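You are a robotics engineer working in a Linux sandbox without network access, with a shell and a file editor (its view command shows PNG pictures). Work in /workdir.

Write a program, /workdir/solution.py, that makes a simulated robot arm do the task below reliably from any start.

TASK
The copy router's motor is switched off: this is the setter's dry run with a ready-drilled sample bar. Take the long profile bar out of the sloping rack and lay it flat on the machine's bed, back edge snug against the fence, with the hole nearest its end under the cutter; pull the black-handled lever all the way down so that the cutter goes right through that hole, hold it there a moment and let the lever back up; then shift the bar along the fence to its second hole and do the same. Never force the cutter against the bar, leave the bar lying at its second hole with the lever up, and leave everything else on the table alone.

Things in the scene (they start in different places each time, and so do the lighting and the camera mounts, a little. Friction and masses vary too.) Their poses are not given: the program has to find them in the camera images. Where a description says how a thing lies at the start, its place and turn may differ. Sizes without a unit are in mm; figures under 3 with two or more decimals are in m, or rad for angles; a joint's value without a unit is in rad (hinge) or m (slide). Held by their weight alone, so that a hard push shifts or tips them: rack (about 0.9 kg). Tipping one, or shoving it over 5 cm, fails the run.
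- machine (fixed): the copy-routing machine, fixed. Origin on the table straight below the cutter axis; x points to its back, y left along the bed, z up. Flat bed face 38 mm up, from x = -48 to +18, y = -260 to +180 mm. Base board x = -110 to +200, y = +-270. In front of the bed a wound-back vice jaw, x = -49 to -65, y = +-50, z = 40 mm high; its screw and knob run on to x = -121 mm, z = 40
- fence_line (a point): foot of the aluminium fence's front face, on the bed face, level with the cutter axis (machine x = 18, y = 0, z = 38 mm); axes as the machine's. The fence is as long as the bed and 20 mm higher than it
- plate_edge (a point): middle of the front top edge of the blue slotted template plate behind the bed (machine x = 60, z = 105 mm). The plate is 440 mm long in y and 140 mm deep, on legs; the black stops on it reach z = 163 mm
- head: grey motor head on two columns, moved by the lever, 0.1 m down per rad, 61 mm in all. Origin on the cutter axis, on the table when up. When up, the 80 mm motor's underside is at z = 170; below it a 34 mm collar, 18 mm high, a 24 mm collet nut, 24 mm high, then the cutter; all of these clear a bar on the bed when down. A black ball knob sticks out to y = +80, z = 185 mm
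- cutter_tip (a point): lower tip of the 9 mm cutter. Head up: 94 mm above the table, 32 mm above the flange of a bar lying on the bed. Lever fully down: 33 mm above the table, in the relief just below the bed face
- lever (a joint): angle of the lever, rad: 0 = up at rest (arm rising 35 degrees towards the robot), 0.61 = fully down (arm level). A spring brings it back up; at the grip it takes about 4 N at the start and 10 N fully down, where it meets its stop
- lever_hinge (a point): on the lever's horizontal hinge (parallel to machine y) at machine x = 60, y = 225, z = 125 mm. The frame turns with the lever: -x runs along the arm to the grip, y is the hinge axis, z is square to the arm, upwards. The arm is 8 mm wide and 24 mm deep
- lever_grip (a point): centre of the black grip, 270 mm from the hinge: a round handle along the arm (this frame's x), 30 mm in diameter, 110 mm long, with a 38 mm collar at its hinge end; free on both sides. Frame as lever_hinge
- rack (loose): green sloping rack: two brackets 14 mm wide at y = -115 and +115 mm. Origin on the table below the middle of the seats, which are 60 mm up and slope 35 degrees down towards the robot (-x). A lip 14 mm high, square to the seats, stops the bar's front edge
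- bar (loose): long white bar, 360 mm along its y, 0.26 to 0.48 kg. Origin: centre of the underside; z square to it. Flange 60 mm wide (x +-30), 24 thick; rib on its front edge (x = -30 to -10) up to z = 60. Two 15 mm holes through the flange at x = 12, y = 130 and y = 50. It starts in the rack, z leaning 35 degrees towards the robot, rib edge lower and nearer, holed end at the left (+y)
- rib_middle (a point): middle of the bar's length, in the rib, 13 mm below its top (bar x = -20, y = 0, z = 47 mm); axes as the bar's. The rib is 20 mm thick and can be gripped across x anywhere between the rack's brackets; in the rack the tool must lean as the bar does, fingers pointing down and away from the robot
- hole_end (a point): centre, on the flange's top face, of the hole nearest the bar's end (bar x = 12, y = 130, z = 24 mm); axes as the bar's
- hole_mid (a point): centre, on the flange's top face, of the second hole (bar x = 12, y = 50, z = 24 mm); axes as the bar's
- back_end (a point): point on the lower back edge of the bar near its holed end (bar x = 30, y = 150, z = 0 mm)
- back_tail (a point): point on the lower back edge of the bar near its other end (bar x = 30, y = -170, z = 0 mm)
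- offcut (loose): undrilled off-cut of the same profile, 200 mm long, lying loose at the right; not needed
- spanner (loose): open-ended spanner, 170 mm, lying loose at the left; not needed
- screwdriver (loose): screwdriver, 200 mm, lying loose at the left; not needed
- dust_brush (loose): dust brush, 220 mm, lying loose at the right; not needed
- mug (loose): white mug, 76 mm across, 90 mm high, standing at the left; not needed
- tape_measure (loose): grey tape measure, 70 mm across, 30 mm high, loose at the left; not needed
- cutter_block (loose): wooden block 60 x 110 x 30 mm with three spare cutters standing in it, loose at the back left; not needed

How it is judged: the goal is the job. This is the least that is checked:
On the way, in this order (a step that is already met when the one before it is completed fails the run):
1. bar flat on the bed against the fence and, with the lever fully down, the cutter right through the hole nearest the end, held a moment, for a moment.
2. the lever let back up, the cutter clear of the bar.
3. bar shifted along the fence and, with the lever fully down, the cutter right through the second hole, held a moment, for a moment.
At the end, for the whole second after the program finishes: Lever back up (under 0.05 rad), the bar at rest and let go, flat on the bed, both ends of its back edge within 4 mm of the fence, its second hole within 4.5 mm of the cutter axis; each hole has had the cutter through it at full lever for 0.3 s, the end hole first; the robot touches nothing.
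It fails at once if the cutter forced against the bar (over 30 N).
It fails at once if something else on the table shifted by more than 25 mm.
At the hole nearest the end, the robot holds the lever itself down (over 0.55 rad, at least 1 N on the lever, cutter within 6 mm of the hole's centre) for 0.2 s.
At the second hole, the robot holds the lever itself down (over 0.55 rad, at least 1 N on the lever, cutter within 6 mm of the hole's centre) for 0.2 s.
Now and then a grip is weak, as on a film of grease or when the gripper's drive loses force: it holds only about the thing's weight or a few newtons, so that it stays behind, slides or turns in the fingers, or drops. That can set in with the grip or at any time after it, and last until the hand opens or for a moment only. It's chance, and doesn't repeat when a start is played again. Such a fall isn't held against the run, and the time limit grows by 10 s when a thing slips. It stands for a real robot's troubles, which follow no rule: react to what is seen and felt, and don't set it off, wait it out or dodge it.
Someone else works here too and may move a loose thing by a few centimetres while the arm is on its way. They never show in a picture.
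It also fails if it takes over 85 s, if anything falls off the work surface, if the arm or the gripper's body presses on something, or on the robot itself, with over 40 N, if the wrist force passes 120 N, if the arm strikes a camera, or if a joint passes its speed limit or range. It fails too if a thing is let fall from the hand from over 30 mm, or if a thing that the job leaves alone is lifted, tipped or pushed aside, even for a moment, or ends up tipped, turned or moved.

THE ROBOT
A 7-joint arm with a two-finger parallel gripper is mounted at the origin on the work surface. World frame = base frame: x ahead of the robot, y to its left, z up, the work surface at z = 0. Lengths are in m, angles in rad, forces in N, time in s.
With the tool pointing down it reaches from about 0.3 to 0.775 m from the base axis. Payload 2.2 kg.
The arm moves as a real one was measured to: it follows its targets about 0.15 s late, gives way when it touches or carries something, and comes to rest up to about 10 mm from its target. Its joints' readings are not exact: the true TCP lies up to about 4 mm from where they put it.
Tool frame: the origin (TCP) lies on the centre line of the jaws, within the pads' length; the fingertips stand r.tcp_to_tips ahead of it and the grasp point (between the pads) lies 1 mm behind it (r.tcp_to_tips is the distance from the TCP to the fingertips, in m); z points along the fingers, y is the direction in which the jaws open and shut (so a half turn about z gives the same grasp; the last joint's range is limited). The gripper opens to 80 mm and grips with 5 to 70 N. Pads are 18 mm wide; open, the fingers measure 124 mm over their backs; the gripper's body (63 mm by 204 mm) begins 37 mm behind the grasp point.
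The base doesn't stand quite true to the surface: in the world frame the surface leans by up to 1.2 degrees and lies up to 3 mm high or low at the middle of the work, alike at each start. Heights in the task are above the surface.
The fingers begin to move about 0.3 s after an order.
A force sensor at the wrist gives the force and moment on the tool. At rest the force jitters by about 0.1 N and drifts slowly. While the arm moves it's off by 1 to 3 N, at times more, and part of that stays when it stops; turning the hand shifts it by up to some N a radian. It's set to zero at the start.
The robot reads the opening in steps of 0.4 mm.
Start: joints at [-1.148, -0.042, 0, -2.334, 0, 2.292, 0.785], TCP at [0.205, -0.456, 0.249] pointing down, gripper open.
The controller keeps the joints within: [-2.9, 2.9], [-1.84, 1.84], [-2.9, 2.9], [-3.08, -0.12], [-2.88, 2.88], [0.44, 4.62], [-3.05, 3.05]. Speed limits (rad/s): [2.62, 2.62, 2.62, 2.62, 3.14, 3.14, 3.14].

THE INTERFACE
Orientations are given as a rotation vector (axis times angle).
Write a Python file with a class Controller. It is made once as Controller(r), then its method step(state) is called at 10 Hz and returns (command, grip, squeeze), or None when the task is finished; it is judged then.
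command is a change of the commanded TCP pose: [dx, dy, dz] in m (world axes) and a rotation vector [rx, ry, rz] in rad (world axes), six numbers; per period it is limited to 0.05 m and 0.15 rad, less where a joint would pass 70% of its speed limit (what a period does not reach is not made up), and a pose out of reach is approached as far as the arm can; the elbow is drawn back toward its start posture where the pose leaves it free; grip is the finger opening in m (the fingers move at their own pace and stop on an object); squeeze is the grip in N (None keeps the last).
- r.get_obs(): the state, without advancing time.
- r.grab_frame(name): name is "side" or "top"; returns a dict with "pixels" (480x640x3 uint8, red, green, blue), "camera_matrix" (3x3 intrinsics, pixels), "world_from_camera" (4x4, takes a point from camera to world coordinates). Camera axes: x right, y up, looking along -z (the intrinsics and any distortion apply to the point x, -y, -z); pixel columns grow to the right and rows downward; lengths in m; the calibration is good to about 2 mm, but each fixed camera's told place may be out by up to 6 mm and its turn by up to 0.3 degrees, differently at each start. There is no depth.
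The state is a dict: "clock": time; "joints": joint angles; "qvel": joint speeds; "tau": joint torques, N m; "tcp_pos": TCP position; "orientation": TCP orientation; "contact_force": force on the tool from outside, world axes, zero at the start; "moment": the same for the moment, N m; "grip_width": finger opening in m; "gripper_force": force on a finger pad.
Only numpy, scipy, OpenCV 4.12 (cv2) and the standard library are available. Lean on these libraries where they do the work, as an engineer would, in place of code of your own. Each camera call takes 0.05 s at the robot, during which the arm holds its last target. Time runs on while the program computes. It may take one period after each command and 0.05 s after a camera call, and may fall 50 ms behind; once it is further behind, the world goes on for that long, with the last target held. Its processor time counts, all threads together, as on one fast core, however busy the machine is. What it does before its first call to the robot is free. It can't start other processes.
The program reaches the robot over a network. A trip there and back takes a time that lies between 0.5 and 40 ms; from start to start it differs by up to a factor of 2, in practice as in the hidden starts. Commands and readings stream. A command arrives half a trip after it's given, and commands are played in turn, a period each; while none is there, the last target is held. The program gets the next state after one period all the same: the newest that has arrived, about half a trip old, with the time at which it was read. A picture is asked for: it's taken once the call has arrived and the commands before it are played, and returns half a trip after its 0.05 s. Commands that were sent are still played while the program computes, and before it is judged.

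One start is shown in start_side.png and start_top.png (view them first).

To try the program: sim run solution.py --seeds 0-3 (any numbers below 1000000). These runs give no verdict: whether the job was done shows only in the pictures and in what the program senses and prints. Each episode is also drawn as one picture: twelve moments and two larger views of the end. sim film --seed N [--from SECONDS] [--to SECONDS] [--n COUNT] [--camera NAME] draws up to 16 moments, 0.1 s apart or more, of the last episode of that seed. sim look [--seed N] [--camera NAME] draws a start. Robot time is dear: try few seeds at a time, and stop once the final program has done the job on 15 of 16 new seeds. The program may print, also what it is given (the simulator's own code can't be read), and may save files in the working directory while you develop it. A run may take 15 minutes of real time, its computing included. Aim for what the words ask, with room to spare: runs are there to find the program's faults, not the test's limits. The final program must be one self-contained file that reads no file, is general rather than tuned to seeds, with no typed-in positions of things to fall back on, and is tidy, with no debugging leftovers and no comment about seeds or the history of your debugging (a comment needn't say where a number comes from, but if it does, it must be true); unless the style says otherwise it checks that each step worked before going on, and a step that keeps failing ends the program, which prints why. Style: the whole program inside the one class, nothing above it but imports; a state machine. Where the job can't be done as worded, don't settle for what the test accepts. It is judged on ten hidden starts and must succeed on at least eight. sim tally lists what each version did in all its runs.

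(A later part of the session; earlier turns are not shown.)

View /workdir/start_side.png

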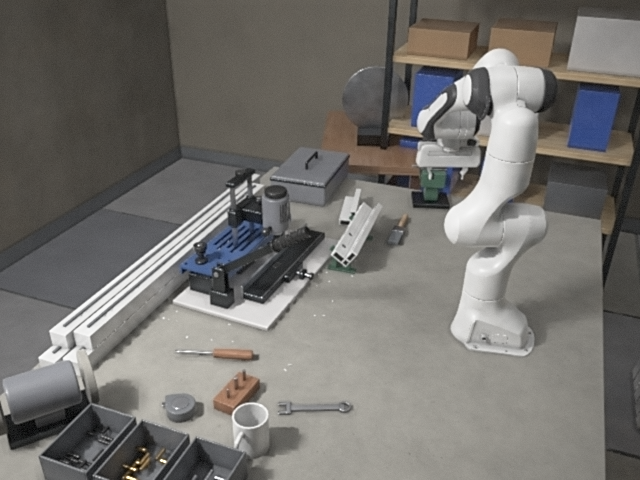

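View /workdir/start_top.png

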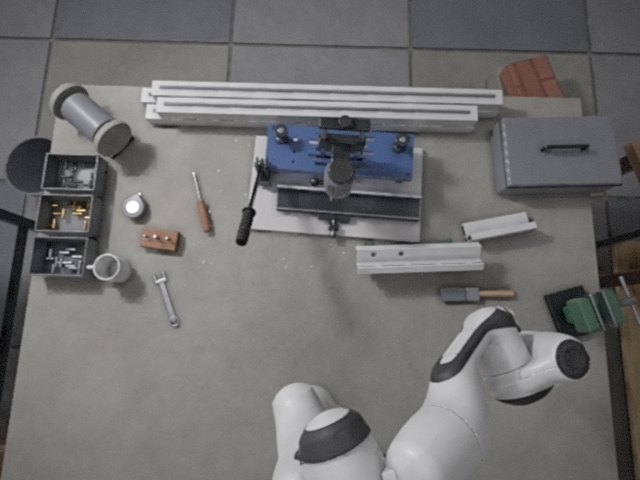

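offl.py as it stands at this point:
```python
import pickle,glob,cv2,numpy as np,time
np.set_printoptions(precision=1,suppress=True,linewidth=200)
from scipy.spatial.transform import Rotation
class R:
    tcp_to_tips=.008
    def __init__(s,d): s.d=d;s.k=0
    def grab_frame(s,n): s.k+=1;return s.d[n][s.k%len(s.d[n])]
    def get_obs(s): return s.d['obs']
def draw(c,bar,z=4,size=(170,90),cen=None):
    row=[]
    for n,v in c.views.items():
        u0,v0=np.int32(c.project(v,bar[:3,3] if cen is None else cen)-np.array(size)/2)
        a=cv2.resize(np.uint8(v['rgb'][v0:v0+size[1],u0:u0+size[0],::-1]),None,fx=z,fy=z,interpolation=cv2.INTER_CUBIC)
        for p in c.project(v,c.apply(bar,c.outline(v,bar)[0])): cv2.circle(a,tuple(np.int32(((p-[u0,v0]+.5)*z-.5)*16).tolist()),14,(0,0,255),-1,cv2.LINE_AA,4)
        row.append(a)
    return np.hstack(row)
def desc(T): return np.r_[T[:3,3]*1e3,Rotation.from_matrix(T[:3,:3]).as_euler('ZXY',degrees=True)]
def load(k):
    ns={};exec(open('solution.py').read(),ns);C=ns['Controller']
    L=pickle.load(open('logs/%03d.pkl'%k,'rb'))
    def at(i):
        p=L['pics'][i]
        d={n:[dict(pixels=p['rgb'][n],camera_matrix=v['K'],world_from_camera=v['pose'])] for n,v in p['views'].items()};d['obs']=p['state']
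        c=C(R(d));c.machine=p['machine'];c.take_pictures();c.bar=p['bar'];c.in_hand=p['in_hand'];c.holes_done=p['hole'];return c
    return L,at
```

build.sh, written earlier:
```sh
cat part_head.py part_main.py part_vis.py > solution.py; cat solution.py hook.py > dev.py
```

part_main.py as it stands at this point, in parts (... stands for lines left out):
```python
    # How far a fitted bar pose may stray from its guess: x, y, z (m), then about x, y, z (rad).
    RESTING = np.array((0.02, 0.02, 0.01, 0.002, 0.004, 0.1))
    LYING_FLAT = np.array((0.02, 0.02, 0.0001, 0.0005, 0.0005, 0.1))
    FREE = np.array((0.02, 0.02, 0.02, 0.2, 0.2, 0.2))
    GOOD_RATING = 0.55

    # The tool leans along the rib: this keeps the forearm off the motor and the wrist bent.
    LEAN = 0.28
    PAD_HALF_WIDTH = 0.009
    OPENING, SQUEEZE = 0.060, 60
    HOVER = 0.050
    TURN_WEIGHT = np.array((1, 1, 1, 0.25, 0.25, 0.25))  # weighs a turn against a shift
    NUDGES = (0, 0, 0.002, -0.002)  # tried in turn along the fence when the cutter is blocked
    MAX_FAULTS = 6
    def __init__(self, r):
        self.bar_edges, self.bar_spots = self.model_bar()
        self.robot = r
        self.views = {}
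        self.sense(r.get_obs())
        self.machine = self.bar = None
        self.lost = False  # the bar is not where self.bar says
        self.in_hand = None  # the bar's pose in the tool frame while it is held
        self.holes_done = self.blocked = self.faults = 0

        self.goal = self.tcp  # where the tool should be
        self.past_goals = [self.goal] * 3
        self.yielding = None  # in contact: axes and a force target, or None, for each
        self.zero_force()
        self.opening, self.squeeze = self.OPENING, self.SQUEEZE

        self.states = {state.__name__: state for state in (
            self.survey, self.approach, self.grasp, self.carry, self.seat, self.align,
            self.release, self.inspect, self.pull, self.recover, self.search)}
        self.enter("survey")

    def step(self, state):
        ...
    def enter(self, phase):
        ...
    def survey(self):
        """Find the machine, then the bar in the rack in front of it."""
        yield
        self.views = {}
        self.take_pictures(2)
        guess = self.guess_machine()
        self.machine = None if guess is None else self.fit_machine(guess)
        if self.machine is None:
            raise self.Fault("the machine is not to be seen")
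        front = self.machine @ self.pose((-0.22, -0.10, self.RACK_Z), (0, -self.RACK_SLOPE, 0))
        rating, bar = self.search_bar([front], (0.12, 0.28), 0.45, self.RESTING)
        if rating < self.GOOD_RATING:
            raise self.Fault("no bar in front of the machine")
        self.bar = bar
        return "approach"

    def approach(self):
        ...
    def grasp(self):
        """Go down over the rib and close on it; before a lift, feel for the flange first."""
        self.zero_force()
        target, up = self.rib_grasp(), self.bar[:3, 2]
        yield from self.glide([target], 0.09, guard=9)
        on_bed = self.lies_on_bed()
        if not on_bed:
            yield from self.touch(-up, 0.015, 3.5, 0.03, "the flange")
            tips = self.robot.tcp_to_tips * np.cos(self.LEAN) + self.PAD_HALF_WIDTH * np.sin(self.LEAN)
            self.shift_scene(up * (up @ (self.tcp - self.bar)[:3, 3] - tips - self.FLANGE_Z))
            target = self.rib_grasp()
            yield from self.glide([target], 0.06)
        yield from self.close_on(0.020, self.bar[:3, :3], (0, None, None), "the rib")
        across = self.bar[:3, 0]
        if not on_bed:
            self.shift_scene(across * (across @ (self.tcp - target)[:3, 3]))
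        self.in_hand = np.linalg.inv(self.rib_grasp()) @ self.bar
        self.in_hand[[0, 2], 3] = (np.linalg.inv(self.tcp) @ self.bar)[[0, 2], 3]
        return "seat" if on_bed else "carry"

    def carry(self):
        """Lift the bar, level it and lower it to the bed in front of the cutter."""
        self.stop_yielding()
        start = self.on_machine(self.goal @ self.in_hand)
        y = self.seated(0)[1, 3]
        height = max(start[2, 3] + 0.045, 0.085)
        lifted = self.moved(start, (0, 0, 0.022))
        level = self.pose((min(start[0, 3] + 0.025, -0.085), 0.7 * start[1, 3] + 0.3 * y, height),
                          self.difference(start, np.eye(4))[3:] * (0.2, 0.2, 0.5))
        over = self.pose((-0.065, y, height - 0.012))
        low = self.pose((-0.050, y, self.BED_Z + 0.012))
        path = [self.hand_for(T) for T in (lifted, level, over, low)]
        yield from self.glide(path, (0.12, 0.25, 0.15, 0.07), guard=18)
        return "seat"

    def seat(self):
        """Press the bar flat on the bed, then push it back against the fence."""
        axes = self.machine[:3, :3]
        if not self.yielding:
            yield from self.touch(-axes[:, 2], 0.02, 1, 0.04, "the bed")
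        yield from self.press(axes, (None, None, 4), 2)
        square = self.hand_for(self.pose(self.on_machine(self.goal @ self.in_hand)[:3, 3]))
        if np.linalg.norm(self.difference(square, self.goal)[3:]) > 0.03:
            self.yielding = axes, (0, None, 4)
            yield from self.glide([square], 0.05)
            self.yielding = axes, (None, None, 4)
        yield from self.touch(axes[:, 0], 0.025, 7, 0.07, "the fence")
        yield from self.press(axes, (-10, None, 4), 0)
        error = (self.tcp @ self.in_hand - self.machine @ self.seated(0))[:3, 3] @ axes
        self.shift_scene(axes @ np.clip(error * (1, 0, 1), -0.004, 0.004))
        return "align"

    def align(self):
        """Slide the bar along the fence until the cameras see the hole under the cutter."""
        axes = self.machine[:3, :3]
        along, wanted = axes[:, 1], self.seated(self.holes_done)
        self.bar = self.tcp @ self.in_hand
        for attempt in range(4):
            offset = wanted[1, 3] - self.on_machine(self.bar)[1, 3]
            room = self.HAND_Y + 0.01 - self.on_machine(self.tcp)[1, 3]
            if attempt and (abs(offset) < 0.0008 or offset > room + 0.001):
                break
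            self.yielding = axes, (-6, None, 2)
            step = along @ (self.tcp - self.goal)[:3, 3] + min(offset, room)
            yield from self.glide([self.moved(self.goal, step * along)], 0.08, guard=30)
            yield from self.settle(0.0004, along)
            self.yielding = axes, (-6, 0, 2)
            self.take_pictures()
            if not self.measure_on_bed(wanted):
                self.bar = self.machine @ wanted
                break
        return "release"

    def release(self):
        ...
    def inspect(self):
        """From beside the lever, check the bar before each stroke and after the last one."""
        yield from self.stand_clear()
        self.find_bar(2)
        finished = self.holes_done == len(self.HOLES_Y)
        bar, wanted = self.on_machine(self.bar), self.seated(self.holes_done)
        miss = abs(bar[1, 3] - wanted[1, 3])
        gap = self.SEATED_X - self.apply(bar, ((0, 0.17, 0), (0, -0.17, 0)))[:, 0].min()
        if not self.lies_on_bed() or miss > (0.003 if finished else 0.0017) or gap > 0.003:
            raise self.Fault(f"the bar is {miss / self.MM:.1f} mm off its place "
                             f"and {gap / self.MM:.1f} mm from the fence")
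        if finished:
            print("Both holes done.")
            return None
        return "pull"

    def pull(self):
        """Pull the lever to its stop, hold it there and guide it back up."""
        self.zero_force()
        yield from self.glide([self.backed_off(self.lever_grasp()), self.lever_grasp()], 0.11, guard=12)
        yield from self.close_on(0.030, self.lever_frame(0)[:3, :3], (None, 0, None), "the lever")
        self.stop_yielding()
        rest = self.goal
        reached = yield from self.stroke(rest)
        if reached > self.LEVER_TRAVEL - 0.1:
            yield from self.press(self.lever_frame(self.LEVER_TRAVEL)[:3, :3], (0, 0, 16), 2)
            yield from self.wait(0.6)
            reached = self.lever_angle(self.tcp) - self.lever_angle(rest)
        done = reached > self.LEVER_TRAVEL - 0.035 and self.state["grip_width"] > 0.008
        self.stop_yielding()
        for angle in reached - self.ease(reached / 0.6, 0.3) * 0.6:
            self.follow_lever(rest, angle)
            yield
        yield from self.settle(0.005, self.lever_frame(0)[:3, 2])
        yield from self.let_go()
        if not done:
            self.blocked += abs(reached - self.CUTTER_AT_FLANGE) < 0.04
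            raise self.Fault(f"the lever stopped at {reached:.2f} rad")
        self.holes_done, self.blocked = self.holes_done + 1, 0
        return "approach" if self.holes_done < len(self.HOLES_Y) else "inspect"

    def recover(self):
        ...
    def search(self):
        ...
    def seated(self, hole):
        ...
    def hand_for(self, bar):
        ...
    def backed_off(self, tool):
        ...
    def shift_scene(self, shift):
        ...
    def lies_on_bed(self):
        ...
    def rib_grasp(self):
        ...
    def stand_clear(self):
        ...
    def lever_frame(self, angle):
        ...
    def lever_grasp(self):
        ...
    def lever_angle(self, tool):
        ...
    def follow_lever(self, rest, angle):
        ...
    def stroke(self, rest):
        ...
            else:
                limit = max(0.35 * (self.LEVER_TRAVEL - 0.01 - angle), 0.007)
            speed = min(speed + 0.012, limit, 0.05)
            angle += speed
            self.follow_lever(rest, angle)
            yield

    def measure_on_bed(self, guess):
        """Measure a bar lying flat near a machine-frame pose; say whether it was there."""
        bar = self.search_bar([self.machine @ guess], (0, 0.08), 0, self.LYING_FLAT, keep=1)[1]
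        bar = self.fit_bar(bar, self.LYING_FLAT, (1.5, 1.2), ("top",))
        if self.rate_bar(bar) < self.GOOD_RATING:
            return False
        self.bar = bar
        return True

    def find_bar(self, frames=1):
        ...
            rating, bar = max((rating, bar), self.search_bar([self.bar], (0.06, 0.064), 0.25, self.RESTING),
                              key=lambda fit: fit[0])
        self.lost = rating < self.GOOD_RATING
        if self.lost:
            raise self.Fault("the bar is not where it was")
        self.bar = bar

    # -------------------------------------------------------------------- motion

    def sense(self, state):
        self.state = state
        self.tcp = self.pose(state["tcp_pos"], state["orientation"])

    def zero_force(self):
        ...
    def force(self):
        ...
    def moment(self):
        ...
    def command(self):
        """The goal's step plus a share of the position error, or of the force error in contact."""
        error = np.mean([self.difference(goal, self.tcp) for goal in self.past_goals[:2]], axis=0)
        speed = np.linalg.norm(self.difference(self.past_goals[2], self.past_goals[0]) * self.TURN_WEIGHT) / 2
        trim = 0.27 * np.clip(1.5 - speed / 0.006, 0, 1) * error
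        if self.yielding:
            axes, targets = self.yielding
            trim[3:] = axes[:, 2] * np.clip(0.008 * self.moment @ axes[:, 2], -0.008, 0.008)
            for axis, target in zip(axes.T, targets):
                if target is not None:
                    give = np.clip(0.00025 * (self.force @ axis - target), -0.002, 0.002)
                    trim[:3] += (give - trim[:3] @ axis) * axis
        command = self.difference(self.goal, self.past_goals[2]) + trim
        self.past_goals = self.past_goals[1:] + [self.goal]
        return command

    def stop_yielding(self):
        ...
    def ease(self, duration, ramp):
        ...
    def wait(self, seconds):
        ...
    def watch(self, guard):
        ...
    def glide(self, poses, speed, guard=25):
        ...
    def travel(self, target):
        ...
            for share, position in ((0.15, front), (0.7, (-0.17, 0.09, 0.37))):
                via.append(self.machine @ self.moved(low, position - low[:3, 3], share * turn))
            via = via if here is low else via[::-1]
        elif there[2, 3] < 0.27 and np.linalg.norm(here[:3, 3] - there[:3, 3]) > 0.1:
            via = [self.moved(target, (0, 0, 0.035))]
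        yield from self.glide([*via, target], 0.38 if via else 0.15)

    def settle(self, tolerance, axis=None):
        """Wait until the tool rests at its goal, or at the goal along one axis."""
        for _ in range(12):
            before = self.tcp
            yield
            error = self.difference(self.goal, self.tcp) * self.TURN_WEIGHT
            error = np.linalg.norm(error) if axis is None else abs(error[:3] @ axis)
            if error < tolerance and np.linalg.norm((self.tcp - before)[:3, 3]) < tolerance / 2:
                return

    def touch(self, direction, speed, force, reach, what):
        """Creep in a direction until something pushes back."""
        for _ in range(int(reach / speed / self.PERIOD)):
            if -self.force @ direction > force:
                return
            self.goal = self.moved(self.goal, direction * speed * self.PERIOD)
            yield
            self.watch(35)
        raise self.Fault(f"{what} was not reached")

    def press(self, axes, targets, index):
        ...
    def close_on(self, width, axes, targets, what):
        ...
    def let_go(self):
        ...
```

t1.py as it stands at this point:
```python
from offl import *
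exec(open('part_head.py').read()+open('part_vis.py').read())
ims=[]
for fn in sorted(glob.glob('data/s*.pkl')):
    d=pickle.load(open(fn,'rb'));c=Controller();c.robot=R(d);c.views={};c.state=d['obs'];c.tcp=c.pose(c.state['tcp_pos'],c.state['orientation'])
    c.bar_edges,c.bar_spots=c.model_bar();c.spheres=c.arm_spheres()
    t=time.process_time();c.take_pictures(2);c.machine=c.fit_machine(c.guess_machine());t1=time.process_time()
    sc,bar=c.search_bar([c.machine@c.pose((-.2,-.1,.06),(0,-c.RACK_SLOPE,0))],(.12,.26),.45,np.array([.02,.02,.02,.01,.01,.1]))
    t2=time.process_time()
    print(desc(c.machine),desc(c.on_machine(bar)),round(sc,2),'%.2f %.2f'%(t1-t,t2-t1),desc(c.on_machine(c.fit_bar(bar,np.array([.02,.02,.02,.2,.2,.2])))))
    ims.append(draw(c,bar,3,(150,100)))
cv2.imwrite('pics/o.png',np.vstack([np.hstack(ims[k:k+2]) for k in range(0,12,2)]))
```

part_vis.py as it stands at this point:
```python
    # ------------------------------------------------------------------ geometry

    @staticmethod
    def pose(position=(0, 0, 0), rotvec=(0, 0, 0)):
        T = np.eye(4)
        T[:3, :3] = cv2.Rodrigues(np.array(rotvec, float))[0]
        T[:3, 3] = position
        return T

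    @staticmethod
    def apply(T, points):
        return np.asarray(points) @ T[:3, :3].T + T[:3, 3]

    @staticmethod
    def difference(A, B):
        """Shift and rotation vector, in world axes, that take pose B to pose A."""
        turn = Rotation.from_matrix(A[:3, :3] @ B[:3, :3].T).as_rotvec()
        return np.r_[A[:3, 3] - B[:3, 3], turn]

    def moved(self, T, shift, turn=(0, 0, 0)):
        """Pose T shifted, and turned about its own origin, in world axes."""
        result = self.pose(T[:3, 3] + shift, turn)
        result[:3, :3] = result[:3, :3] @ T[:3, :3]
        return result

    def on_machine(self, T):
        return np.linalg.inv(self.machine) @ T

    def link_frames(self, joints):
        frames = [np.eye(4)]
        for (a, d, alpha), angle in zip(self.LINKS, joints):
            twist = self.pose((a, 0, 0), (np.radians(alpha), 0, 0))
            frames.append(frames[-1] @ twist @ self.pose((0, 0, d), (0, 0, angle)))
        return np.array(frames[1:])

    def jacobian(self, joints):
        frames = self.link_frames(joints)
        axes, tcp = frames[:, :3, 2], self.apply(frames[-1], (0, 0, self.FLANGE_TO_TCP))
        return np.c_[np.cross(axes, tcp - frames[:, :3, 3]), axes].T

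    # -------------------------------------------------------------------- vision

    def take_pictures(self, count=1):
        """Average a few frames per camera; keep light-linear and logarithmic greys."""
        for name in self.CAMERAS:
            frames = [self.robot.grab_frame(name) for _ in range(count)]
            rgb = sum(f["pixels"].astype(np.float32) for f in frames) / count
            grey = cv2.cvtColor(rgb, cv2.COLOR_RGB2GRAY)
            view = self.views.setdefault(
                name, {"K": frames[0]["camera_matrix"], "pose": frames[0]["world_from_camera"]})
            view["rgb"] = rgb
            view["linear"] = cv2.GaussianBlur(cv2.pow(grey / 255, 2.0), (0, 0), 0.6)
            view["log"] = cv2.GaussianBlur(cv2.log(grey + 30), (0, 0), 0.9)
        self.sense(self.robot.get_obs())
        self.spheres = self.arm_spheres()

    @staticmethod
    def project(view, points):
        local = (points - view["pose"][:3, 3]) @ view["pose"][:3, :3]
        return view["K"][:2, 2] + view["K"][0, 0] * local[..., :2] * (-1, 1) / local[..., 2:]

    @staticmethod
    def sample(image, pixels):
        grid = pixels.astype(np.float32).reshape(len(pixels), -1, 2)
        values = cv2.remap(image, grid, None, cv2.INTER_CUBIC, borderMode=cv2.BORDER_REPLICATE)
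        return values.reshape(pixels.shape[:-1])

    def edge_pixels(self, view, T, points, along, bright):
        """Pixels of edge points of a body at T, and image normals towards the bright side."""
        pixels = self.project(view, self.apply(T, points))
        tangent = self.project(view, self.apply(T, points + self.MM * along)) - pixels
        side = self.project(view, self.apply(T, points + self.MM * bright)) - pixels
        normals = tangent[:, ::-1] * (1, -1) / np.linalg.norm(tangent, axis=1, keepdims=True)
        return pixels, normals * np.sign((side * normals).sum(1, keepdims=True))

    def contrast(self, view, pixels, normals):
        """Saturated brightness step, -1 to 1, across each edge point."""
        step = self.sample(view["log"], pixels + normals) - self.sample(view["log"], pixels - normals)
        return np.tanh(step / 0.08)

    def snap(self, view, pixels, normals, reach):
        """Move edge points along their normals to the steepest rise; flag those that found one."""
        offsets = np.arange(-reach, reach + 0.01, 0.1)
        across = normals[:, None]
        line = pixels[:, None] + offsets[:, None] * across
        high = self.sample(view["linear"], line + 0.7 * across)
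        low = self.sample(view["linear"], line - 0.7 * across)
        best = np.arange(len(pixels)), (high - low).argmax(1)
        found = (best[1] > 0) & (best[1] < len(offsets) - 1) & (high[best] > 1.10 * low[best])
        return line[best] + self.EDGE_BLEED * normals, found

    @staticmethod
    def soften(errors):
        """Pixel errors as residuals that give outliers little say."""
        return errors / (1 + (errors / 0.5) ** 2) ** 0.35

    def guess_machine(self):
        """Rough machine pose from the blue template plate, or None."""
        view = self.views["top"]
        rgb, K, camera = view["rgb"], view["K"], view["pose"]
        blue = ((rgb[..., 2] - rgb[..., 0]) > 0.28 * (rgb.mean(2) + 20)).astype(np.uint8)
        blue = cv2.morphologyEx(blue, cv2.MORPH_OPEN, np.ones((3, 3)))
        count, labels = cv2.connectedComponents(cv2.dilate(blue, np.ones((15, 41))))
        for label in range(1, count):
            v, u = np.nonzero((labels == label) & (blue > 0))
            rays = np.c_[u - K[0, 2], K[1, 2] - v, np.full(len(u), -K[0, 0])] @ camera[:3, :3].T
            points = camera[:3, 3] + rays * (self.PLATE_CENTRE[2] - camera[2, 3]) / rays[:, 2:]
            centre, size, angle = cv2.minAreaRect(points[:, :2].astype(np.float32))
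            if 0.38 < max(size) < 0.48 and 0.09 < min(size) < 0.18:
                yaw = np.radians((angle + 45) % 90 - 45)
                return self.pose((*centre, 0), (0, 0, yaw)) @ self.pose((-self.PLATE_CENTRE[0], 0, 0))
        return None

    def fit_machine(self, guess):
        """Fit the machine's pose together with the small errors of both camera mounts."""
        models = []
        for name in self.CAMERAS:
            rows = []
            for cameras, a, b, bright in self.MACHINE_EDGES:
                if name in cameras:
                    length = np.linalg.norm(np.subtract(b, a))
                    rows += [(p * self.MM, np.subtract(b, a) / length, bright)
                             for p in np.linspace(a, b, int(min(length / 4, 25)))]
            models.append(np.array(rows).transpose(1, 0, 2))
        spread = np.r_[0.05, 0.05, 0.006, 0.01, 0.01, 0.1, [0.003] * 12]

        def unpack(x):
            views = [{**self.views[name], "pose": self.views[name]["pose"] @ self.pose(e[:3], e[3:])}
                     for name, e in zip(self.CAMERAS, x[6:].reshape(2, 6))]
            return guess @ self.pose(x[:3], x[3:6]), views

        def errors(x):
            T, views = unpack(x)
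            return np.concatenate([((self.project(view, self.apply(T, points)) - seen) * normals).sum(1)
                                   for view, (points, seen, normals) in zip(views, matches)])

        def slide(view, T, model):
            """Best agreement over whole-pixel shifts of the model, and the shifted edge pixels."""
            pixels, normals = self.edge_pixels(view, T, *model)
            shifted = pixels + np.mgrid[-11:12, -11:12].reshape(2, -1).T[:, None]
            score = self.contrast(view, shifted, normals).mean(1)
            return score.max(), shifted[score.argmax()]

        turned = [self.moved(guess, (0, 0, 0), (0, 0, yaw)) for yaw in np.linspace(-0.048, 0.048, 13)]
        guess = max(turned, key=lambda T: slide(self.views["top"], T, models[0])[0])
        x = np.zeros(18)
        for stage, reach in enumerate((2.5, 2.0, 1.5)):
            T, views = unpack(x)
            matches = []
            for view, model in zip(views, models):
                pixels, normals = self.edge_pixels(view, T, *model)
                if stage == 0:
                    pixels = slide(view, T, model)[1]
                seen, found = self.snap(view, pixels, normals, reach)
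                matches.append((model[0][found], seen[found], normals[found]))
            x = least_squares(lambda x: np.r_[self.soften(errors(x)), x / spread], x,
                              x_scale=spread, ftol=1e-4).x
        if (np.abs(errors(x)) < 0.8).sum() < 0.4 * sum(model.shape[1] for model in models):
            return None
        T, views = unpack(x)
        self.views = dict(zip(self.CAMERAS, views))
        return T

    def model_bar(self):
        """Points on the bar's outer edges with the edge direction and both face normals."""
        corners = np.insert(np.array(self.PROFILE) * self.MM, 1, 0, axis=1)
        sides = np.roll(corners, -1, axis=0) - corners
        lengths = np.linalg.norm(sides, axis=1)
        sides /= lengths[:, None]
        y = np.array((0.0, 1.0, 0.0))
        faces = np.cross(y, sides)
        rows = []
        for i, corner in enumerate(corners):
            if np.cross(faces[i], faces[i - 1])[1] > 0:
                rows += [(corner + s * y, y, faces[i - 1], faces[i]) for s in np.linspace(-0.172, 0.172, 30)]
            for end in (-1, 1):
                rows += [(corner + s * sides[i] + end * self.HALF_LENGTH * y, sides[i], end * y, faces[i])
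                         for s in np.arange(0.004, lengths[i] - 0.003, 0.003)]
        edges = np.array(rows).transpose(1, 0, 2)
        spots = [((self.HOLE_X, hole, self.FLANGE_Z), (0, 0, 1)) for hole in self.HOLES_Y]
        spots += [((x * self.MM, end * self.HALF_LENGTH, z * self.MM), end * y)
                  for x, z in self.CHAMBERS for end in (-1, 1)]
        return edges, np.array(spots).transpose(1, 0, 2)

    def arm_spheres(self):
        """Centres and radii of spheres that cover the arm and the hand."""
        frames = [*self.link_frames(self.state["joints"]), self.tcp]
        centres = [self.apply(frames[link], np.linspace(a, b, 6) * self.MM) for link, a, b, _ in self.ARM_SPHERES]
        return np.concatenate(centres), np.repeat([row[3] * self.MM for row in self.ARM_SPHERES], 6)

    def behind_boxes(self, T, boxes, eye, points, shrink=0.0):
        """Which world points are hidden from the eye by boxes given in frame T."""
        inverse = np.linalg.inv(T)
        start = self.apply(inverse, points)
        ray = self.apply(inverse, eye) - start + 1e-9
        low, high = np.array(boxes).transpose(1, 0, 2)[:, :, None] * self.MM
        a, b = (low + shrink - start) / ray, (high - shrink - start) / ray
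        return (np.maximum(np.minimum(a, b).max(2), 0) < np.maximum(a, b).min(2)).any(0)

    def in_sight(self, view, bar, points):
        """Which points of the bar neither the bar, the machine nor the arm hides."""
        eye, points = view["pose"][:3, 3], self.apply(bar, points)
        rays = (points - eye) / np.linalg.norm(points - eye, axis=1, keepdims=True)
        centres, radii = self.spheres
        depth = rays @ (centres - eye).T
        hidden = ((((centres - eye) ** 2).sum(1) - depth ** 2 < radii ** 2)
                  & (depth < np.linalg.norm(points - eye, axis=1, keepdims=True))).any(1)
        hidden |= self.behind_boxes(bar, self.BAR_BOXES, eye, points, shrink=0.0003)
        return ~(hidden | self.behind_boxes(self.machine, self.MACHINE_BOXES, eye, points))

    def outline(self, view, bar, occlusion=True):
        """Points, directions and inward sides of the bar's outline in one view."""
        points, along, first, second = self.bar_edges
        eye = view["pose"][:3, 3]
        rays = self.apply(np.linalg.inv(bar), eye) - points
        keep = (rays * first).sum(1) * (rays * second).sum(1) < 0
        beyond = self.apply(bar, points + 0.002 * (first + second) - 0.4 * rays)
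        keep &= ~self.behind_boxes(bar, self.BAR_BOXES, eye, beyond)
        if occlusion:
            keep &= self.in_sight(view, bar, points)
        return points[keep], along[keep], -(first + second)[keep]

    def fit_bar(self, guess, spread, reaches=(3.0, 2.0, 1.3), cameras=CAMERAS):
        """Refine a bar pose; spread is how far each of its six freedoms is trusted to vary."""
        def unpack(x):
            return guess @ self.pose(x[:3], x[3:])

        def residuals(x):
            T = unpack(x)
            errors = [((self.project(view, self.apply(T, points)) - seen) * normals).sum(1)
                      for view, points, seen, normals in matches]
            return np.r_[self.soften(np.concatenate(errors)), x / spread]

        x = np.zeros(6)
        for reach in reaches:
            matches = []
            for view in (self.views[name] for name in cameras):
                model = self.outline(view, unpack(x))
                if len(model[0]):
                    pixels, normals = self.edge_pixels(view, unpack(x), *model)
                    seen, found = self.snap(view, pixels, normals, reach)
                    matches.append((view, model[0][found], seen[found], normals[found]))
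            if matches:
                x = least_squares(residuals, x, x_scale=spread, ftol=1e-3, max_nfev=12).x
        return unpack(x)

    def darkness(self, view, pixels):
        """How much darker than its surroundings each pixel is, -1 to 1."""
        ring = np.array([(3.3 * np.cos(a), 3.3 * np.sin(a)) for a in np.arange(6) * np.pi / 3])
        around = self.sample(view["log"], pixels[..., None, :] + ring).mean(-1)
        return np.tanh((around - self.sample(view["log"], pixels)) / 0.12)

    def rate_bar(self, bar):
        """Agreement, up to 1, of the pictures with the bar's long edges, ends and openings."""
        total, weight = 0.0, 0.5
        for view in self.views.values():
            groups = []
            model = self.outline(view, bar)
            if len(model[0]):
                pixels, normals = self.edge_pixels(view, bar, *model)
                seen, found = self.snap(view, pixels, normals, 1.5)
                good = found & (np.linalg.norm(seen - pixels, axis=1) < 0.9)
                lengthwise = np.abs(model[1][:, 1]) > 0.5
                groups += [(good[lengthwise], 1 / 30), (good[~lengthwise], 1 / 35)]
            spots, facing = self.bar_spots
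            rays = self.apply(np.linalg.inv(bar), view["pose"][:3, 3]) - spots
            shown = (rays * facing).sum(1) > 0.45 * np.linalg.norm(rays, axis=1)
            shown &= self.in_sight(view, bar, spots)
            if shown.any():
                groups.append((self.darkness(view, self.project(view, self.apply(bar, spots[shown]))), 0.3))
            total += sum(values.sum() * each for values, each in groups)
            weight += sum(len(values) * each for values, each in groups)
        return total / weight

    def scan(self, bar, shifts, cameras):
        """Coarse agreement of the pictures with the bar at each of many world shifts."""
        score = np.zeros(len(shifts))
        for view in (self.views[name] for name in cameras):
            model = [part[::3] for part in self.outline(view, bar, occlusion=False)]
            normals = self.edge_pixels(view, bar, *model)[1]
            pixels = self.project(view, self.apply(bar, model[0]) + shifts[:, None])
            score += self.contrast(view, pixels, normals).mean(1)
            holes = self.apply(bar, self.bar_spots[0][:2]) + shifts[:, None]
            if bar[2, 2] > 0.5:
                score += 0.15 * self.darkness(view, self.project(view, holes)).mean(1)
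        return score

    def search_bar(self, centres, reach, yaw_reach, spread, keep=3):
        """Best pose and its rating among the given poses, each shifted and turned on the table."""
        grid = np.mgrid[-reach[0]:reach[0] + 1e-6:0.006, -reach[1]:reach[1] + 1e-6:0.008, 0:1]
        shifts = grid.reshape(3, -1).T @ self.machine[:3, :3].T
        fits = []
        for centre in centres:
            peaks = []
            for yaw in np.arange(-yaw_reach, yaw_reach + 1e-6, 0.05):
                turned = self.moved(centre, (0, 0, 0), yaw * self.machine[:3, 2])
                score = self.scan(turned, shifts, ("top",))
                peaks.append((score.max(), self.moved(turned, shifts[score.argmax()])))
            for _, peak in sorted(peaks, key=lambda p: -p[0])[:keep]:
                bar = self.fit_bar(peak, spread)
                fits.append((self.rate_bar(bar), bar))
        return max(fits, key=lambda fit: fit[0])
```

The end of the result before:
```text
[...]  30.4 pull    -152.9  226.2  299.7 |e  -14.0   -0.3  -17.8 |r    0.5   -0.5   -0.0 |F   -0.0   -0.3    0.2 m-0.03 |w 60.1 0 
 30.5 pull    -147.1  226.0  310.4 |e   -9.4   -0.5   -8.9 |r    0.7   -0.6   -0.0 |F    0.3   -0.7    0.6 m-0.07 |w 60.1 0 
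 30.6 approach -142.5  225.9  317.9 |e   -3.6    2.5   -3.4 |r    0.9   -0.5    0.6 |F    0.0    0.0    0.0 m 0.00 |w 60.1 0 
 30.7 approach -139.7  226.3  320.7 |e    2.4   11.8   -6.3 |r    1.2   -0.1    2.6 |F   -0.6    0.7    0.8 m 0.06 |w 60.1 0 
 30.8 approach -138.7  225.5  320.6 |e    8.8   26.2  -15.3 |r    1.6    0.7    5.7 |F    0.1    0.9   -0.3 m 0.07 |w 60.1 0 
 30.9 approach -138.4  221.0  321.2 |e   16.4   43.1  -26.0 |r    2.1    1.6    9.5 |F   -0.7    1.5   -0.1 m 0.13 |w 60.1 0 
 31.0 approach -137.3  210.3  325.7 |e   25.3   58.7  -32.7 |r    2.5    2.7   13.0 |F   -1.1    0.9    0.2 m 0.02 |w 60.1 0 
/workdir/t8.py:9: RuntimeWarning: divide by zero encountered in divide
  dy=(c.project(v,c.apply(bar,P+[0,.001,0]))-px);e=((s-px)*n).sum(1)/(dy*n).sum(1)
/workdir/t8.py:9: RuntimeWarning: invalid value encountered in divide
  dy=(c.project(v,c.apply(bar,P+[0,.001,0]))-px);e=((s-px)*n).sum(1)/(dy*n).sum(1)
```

```bash
cd /workdir; python3 - <<'E'
s=open('part_main.py').read()
def rep(a,b):
    global s
    assert a in s,a
    s=s.replace(a,b)
a=s.index("    def measure_on_bed");b=s.index("    # -------------------------------------------------------------------- motion")
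s=s[:a]+'''    def measure_at_fence(self):
        """Measure a bar that is thought to lie along the fence; say whether it does."""
        guess = self.machine @ self.pose((self.SEATED_X, self.on_machine(self.bar)[1, 3], self.BED_Z))
        rating, bar = self.search_bar(guess, (0, 0.08), 0, self.LYING_FLAT, keep=1)
        if rating < self.GOOD_RATING or self.fence_gap(bar) > 0.006:
            return False
        y = self.gauge(self.on_machine(bar)[1, 3])
        self.bar = self.moved(bar, (y - self.on_machine(bar)[1, 3]) * self.machine[:3, 1])
        return True

    def fence_gap(self, bar):
        """The wider of the gaps between the fence and the two ends of the bar."""
        return self.SEATED_X - self.apply(self.on_machine(bar), ((0, 0.17, 0), (0, -0.17, 0)))[:, 0].min()

    def find_bar(self, frames=1):
        """Find the resting bar where it was, or a few centimetres from there."""
        self.take_pictures(frames)
        if self.lies_on_bed() and self.fence_gap(self.bar) < 0.006 and self.measure_at_fence():
            return
        rating, bar = self.search_bar(self.bar, (0.06, 0.064), 0.25, self.RESTING)
        self.lost = rating < self.GOOD_RATING
        if self.lost:
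            raise self.Fault("the bar is not where it was")
        self.bar = bar

'''+s[b:]
rep("self.search_bar([front],","self.search_bar(front,")
rep("GOOD_RATING = 0.55","GOOD_RATING = 0.5")
rep('''            if not self.measure_on_bed(wanted):
                self.bar = self.machine @ wanted
                break
''','''            self.bar = self.machine @ wanted
            if not self.measure_at_fence():
                raise self.Fault("the bar is not seen along the fence")
''')
rep('''        bar, wanted = self.on_machine(self.bar), self.seated(self.holes_done)
        miss = abs(bar[1, 3] - wanted[1, 3])
        gap = self.SEATED_X - self.apply(bar, ((0, 0.17, 0), (0, -0.17, 0)))[:, 0].min()
''','''        miss = abs(self.on_machine(self.bar)[1, 3] - self.seated(self.holes_done)[1, 3])
        gap = self.fence_gap(self.fit_bar(self.bar, self.LYING_FLAT, (1.5, 1.2), ("top",)))
''')
rep("gap > 0.003:","gap > 0.0035:")
rep("np.clip(error * (1, 0, 1), -0.004, 0.004)","np.clip(error * (1, 0, 1), -0.006, 0.006)")
rep('''            yield from self.glide([target], 0.06)
''','''            yield from self.glide([target], 0.08)
            yield from self.settle_along(up, 0.005)
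''')
rep("yield from self.settle(0.0004, along)","yield from self.settle_along(along, 0.0004)")
rep("yield from self.settle(0.005, self.lever_frame(0)[:3, 2])","yield from self.settle_along(self.lever_frame(0)[:3, 2], 0.006)")
a=s.index("    def settle(");b=s.index("    def touch(")
s=s[:a]+'''    def settle(self, tolerance):
        """Wait until the tool rests at its goal."""
        for _ in range(12):
            before = self.tcp
            yield
            error = np.linalg.norm(self.difference(self.goal, self.tcp) * self.TURN_WEIGHT)
            if error < tolerance and np.linalg.norm((self.tcp - before)[:3, 3]) < tolerance / 2:
                return

    def settle_along(self, axis, tolerance):
        """Wait until the tool is at its goal along one axis, helping it on while it sticks."""
        for _ in range(25):
            before = self.tcp
            yield
            error, advance = axis @ (self.goal - self.tcp)[:3, 3], axis @ (self.tcp - before)[:3, 3]
            if abs(error) < tolerance and abs(advance) < tolerance:
                return
            if abs(advance) < 0.0001:
                towards = np.sign(error) * axis
                self.kick = towards * np.clip(0.0005 * (2.5 + self.force @ towards), 0.0003, 0.0025)

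'''+s[b:]
rep('''        command = self.difference(self.goal, self.past_goals[2]) + trim
''','''        trim[:3] += self.kick
        self.kick = np.zeros(3)
        command = self.difference(self.goal, self.past_goals[2]) + trim
''')
rep('''        self.zero_force()
        self.opening,''','''        self.kick = np.zeros(3)  # added once to the next command
        self.zero_force()
        self.opening,''')
rep('''        y = self.seated(0)[1, 3]
        height''','''        y = self.seated(0)[1, 3] - 0.004
        height''')
rep('''            self.yielding = axes, (-6, None, 2)
            step = along @ (self.tcp - self.goal)[:3, 3] + min(offset, room)
            yield from self.glide([self.moved(self.goal, step * along)], 0.08, guard=30)
            yield from self.settle_along(along, 0.0004)
            self.yielding = axes, (-6, 0, 2)
            self.take_pictures()
            self.bar = self.machine @ wanted
''','''            if attempt or abs(offset) > 0.02:
                self.yielding = axes, (-5, None, 2)
                step = along @ (self.tcp - self.goal)[:3, 3] + min(offset, room)
                yield from self.glide([self.moved(self.goal, step * along)], 0.08, guard=30)
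                yield from self.settle_along(along, 0.0004)
            self.yielding = axes, (-5, 0, 2)
            self.take_pictures()
            self.bar = self.tcp @ self.in_hand
''')
rep('''                raise self.Fault("the bar is not seen along the fence")
''','''                raise self.Fault("the bar is not seen along the fence")
            self.in_hand[:3, 3] += self.tcp[:3, :3].T @ along * (along @ (self.bar - self.tcp @ self.in_hand)[:3, 3])
''')
rep("for attempt in range(4):","for attempt in range(5):")
open('part_main.py','w').write(s)

s=open('part_vis.py').read()
a=s.index("    def scan(")
s=s[:a]+'''    def scan(self, bar, shifts, cameras):
        """Coarse agreement of the pictures with the bar at each of many world shifts."""
        score = np.zeros(len(shifts))
        for view in (self.views[name] for name in cameras):
            model = [part[::3] for part in self.outline(view, bar, occlusion=False)]
            normals = self.edge_pixels(view, bar, *model)[1]
            pixels = self.project(view, self.apply(bar, model[0]) + shifts[:, None])
            score += (self.contrast(view, pixels, normals) * self.sample(view["clear"], pixels)).mean(1)
            holes = self.project(view, self.apply(bar, self.bar_spots[0][:2]) + shifts[:, None])
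            if bar[2, 2] > 0.5:
                score += 0.15 * (self.darkness(view, holes) * self.sample(view["clear"], holes)).mean(1)
        return score

    def search_bar(self, centre, reach, yaw_reach, spread, keep=3):
        """Rating and pose of the best fit around a pose, shifted and turned on the table."""
        grid = np.mgrid[-reach[0]:reach[0] + 1e-6:0.006, -reach[1]:reach[1] + 1e-6:0.008, 0:1]
        shifts = grid.reshape(3, -1).T @ self.machine[:3, :3].T
        peaks = []
        for yaw in np.arange(-yaw_reach, yaw_reach + 1e-6, 0.05):
            turned = self.moved(centre, (0, 0, 0), yaw * self.machine[:3, 2])
            score = self.scan(turned, shifts, ("top",))
            peaks.append((score.max(), self.moved(turned, shifts[score.argmax()])))
        guesses = [peak for _, peak in sorted(peaks, key=lambda p: -p[0])[:keep]]
        fits = [self.fit_bar(guess, spread) for guess in (centre, *guesses)]
        return max(((self.rate_bar(bar), bar) for bar in fits), key=lambda fit: fit[0])

    def gauge(self, y):
        """Refine the bar's place along the fence from its ends and holes in the top view."""
        view, bar = self.views["top"], self.machine @ self.pose((self.SEATED_X, y, self.BED_Z))
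        across, along = np.eye(3)[:2]
        offsets = []
        for end in (-1, 1):
            for first, last, z in ((-6, 26, 24), (-27, -13, 60)):
                points = np.linspace((first, 0, z), (last, 0, z), 9) * self.MM + end * self.HALF_LENGTH * along
                pixels, normals = self.edge_pixels(view, bar, points, across, -end * along)
                seen, found = self.snap(view, pixels, normals, 1.5)
                found &= self.in_sight(view, bar, points)
                per_mm = self.project(view, self.apply(bar, points + self.MM * along)) - pixels
                if found.sum() >= 4:
                    offsets.append(np.median((((seen - pixels) * normals).sum(1) / (per_mm * normals).sum(1))[found]))
        disc = np.mgrid[-11:12, -11:12, 0:1].reshape(3, -1).T
        disc = disc[np.linalg.norm(disc, axis=1) < 11.5]
        for hole in self.HOLES_Y:
            points = disc * self.MM + (self.HOLE_X, hole, self.FLANGE_Z)
            if self.in_sight(view, bar, points).all():
                light = self.sample(view["linear"], self.project(view, self.apply(bar, points - self.HOLE_SHADE)))
                dark = np.maximum(0.85 - light / np.percentile(light, 75), 0)
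                if dark.max() > 0.2:
                    offsets += [np.average(disc[:, 1], weights=dark)] * 2
        if not offsets:
            return y
        offsets = np.sort(offsets)
        return y + self.MM * offsets[np.abs(offsets - offsets[len(offsets) // 2]) < 2.5].mean()
'''
rep('''        self.spheres = self.arm_spheres()
''','''        self.spheres = centres, radii = self.arm_spheres()
        for view in self.views.values():
            view["clear"] = np.ones_like(view["log"])
            sizes = view["K"][0, 0] * radii / np.linalg.norm(centres - view["pose"][:3, 3], axis=1)
            for (u, v), size in zip(self.project(view, centres), sizes):
                cv2.circle(view["clear"], (int(u), int(v)), int(size), 0, cv2.FILLED)
''')
rep("keep light-linear and logarithmic greys.","keep linear and logarithmic greys and the arm's mask.")
open('part_vis.py','w').write(s)
s=open('part_head.py').read()
rep("    RIB_X,","    HOLE_SHADE = (0, 0, 0.0075)  # how far below its rim a hole's dark spot appears\n    RIB_X,")
open('part_head.py','w').write(s)
E
sh build.sh; cat > t9.py <<'E'
from offl import *
import sys
for k in eval(sys.argv[1]):
    L,at=load(k)
    for i,p in enumerate(L['pics']):
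        if i>1:
            c=at(i);t=time.process_time();ok=c.measure_at_fence();print(k,i,'%-8s'%p['phase'],ok,desc(c.on_machine(c.bar)),'%.2f gap %.1f  %.2fs'%(c.rate_bar(c.bar),1e3*c.fence_gap(c.fit_bar(c.bar, c.LYING_FLAT, (1.5, 1.2), ("top",))),time.process_time()-t))
E
python3 t9.py 1,2,3
cat > drop_hook.py <<'E'
_Logged=Controller
class Controller(_Logged):
    tc=None;dropped=False
    def step(s,st):
        out=_Logged.step(s,st)
        if s.phase=='carry' and s.tc is None:
            s.tc=st['clock']+WHEN[int(s.id[5:8])%len(WHEN)];print('drop at',s.tc)
        if out is not None and s.tc is not None and s.tc<=st['clock']<s.tc+.45: return out[0],0.022,out[2]
        return out
E
(cat dev.py; echo "WHEN=(0.4,0.6,0.8,1.0,1.2,1.4,1.6,1.8,2.1,1.1)"; cat drop_hook.py) > drop.py; sim run drop.py --seeds 4-13 | grep -v drawn
```

```text
1 2 align    True [ -13.6 -129.2   38.     0.4   -0.    -0. ] 0.83 gap 1.4  0.10s
1 3 align    True [ -13.7 -127.9   38.     0.3   -0.    -0. ] 0.89 gap 1.1  0.10s
1 4 align    True [ -13.5 -129.6   38.     0.5   -0.    -0. ] 0.86 gap 1.1  0.09s
1 5 inspect  True [ -13.6 -130.    38.     0.4   -0.     0. ] 0.83 gap 1.8  0.09s
1 6 approach True [ -13.4 -130.1   38.     0.4   -0.    -0. ] 0.81 gap 2.3  0.09s
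1 7 align    True [-14.  -49.3  38.    0.1  -0.   -0. ] 0.85 gap 1.8  0.10s
1 8 inspect  True [-13.9 -48.9  38.    0.3  -0.    0. ] 0.85 gap 1.7  0.09s
1 9 inspect  True [-13.8 -48.9  38.    0.2  -0.    0. ] 0.86 gap 1.7  0.12s
2 2 align    True [ -12.4 -126.4   38.     0.4   -0.     0. ] 0.74 gap -1.0  0.11s
2 3 align    True [ -11.7 -129.6   38.     0.8   -0.     0. ] 0.70 gap -1.1  0.09s
2 4 inspect  True [ -13.9 -129.8   38.     0.3   -0.    -0. ] 0.62 gap 1.6  0.08s
2 5 approach True [ -14.7 -129.9   38.     0.    -0.    -0. ] 0.52 gap 5.8  0.08s
2 6 align    True [-13.4 -49.1  38.    0.1  -0.   -0. ] 0.65 gap 0.0  0.06s
2 7 inspect  True [-13.  -48.6  38.    0.6  -0.   -0. ] 0.68 gap 1.1  0.06s
2 8 inspect  True [-13.  -48.7  38.    0.5  -0.   -0. ] 0.68 gap 1.0  0.06s
3 2 align    True [ -13.4 -129.6   38.     0.4   -0.     0. ] 0.83 gap 0.4  0.09s
3 3 align    True [ -13.8 -126.9   38.     0.2   -0.    -0. ] 0.84 gap 0.2  0.08s
3 4 align    True [ -13.6 -126.9   38.     0.3   -0.    -0. ] 0.85 gap 0.3  0.06s
3 5 align    True [ -13.8 -126.9   38.     0.2   -0.    -0. ] 0.86 gap 0.3  0.06s
3 6 inspect  True [ -14.  -127.5   38.     0.    -0.    -0. ] 0.87 gap 1.2  0.05s
3 7 approach True [ -14.4 -126.9   38.    -0.3   -0.     0. ] 0.87 gap 0.2  0.06s
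3 8 align    True [ -14.3 -127.8   38.     0.1   -0.     0. ] 0.79 gap 0.7  0.06s
3 9 inspect  True [ -14.1 -127.6   38.     0.1   -0.    -0. ] 0.87 gap 1.7  0.06s
3 10 approach True [ -14.3 -126.9   38.    -0.3   -0.    -0. ] 0.87 gap 0.1  0.05s
3 11 align    True [ -14.3 -128.    38.    -0.1   -0.     0. ] 0.81 gap 1.0  0.06s
3 12 inspect  True [ -14.1 -127.7   38.     0.    -0.    -0. ] 0.87 gap 1.6  0.05s
3 13 approach True [ -14.5 -127.4   38.    -0.2   -0.     0. ] 0.88 gap 5.7  0.05s
3 14 align    True [-14.4 -48.8  38.   -0.1  -0.   -0. ] 0.87 gap 2.0  0.06s
3 15 align    True [-14.4 -48.7  38.   -0.1  -0.    0. ] 0.87 gap 1.8  0.05s
3 16 align    True [-14.3 -48.7  38.   -0.   -0.   -0. ] 0.88 gap 2.1  0.05s
3 17 align    True [-14.2 -49.5  38.    0.   -0.   -0. ] 0.89 gap 3.0  0.05s
3 18 inspect  True [-14.  -49.9  38.    0.1  -0.    0. ] 0.89 gap 1.4  0.05s
seed 4: ran (14.77 s, 1.05 s of it while the program computed)
  peaks (forces smoothed over 0.04 s; joint_speed as a share of its limit): {'wrist_N': 6.7, 'joint_speed': 0.53}
  printed:
    logs/004.pkl
    drop at 7.9583
    9.0 s, carry: the bar has slipped out of the hand
seed 5: ran (14.63 s, 0.62 s of it while the program computed)
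  peaks (forces smoothed over 0.04 s; joint_speed as a share of its limit): {'wrist_N': 5.35, 'joint_speed': 0.51}
  printed:
    logs/005.pkl
    drop at 7.824999999999999
    8.8 s, carry: the bar has slipped out of the hand
seed 6: ran (15.06 s, 0.74 s of it while the program computed)
  peaks (forces smoothed over 0.04 s; joint_speed as a share of its limit): {'wrist_N': 6.65, 'joint_speed': 0.56}
  printed:
    logs/007.pkl
    drop at 8.35
    9.3 s, seat: the bar has slipped out of the hand
seed 7: ran (14.96 s, 0.84 s of it while the program computed)
  peaks (forces smoothed over 0.04 s; joint_speed as a share of its limit): {'wrist_N': 5.81, 'joint_speed': 0.5}
  printed:
    logs/006.pkl
    drop at 8.15
    9.2 s, seat: the bar has slipped out of the hand
seed 8: ran (54.79 s, 0.76 s of it while the program computed)
  peaks (forces smoothed over 0.04 s; joint_speed as a share of its limit): {'wrist_N': 20.45, 'joint_speed': 0.52}
  printed:
    logs/008.pkl
    drop at 8.9083
    Both holes done.
seed 9: ran (13.92 s, 0.8 s of it while the program computed)
  peaks (forces smoothed over 0.04 s; joint_speed as a share of its limit): {'wrist_N': 8.22, 'joint_speed': 0.51}
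  printed:
    logs/009.pkl
    drop at 7.2082999999999995
    8.2 s, carry: the bar has slipped out of the hand
seed 10: ran (14.06 s, 0.74 s of it while the program computed)
  peaks (forces smoothed over 0.04 s; joint_speed as a share of its limit): {'wrist_N': 6.49, 'joint_speed': 0.53}
  printed:
    logs/010.pkl
    drop at 7.3500000000000005
    8.3 s, carry: the bar has slipped out of the hand
seed 11: ran (14.22 s, 0.82 s of it while the program computed)
  peaks (forces smoothed over 0.04 s; joint_speed as a share of its limit): {'wrist_N': 6.02, 'joint_speed': 0.53}
  printed:
    logs/011.pkl
    drop at 7.425
    8.4 s, carry: the bar has slipped out of the hand
seed 12: ran (14.14 s, 0.73 s of it while the program computed)
  peaks (forces smoothed over 0.04 s; joint_speed as a share of its limit): {'wrist_N': 4.42, 'joint_speed': 0.52}
  printed:
    logs/012.pkl
    drop at 7.4417
    8.4 s, carry: the bar has slipped out of the hand
seed 13: ran (14.72 s, 0.71 s of it while the program computed)
  peaks (forces smoothed over 0.04 s; joint_speed as a share of its limit): {'wrist_N': 7.45, 'joint_speed': 0.53}
  printed:
    logs/013.pkl
    drop at 8.0167
    9.0 s, carry: the bar has slipped out of the hand
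10 run
```

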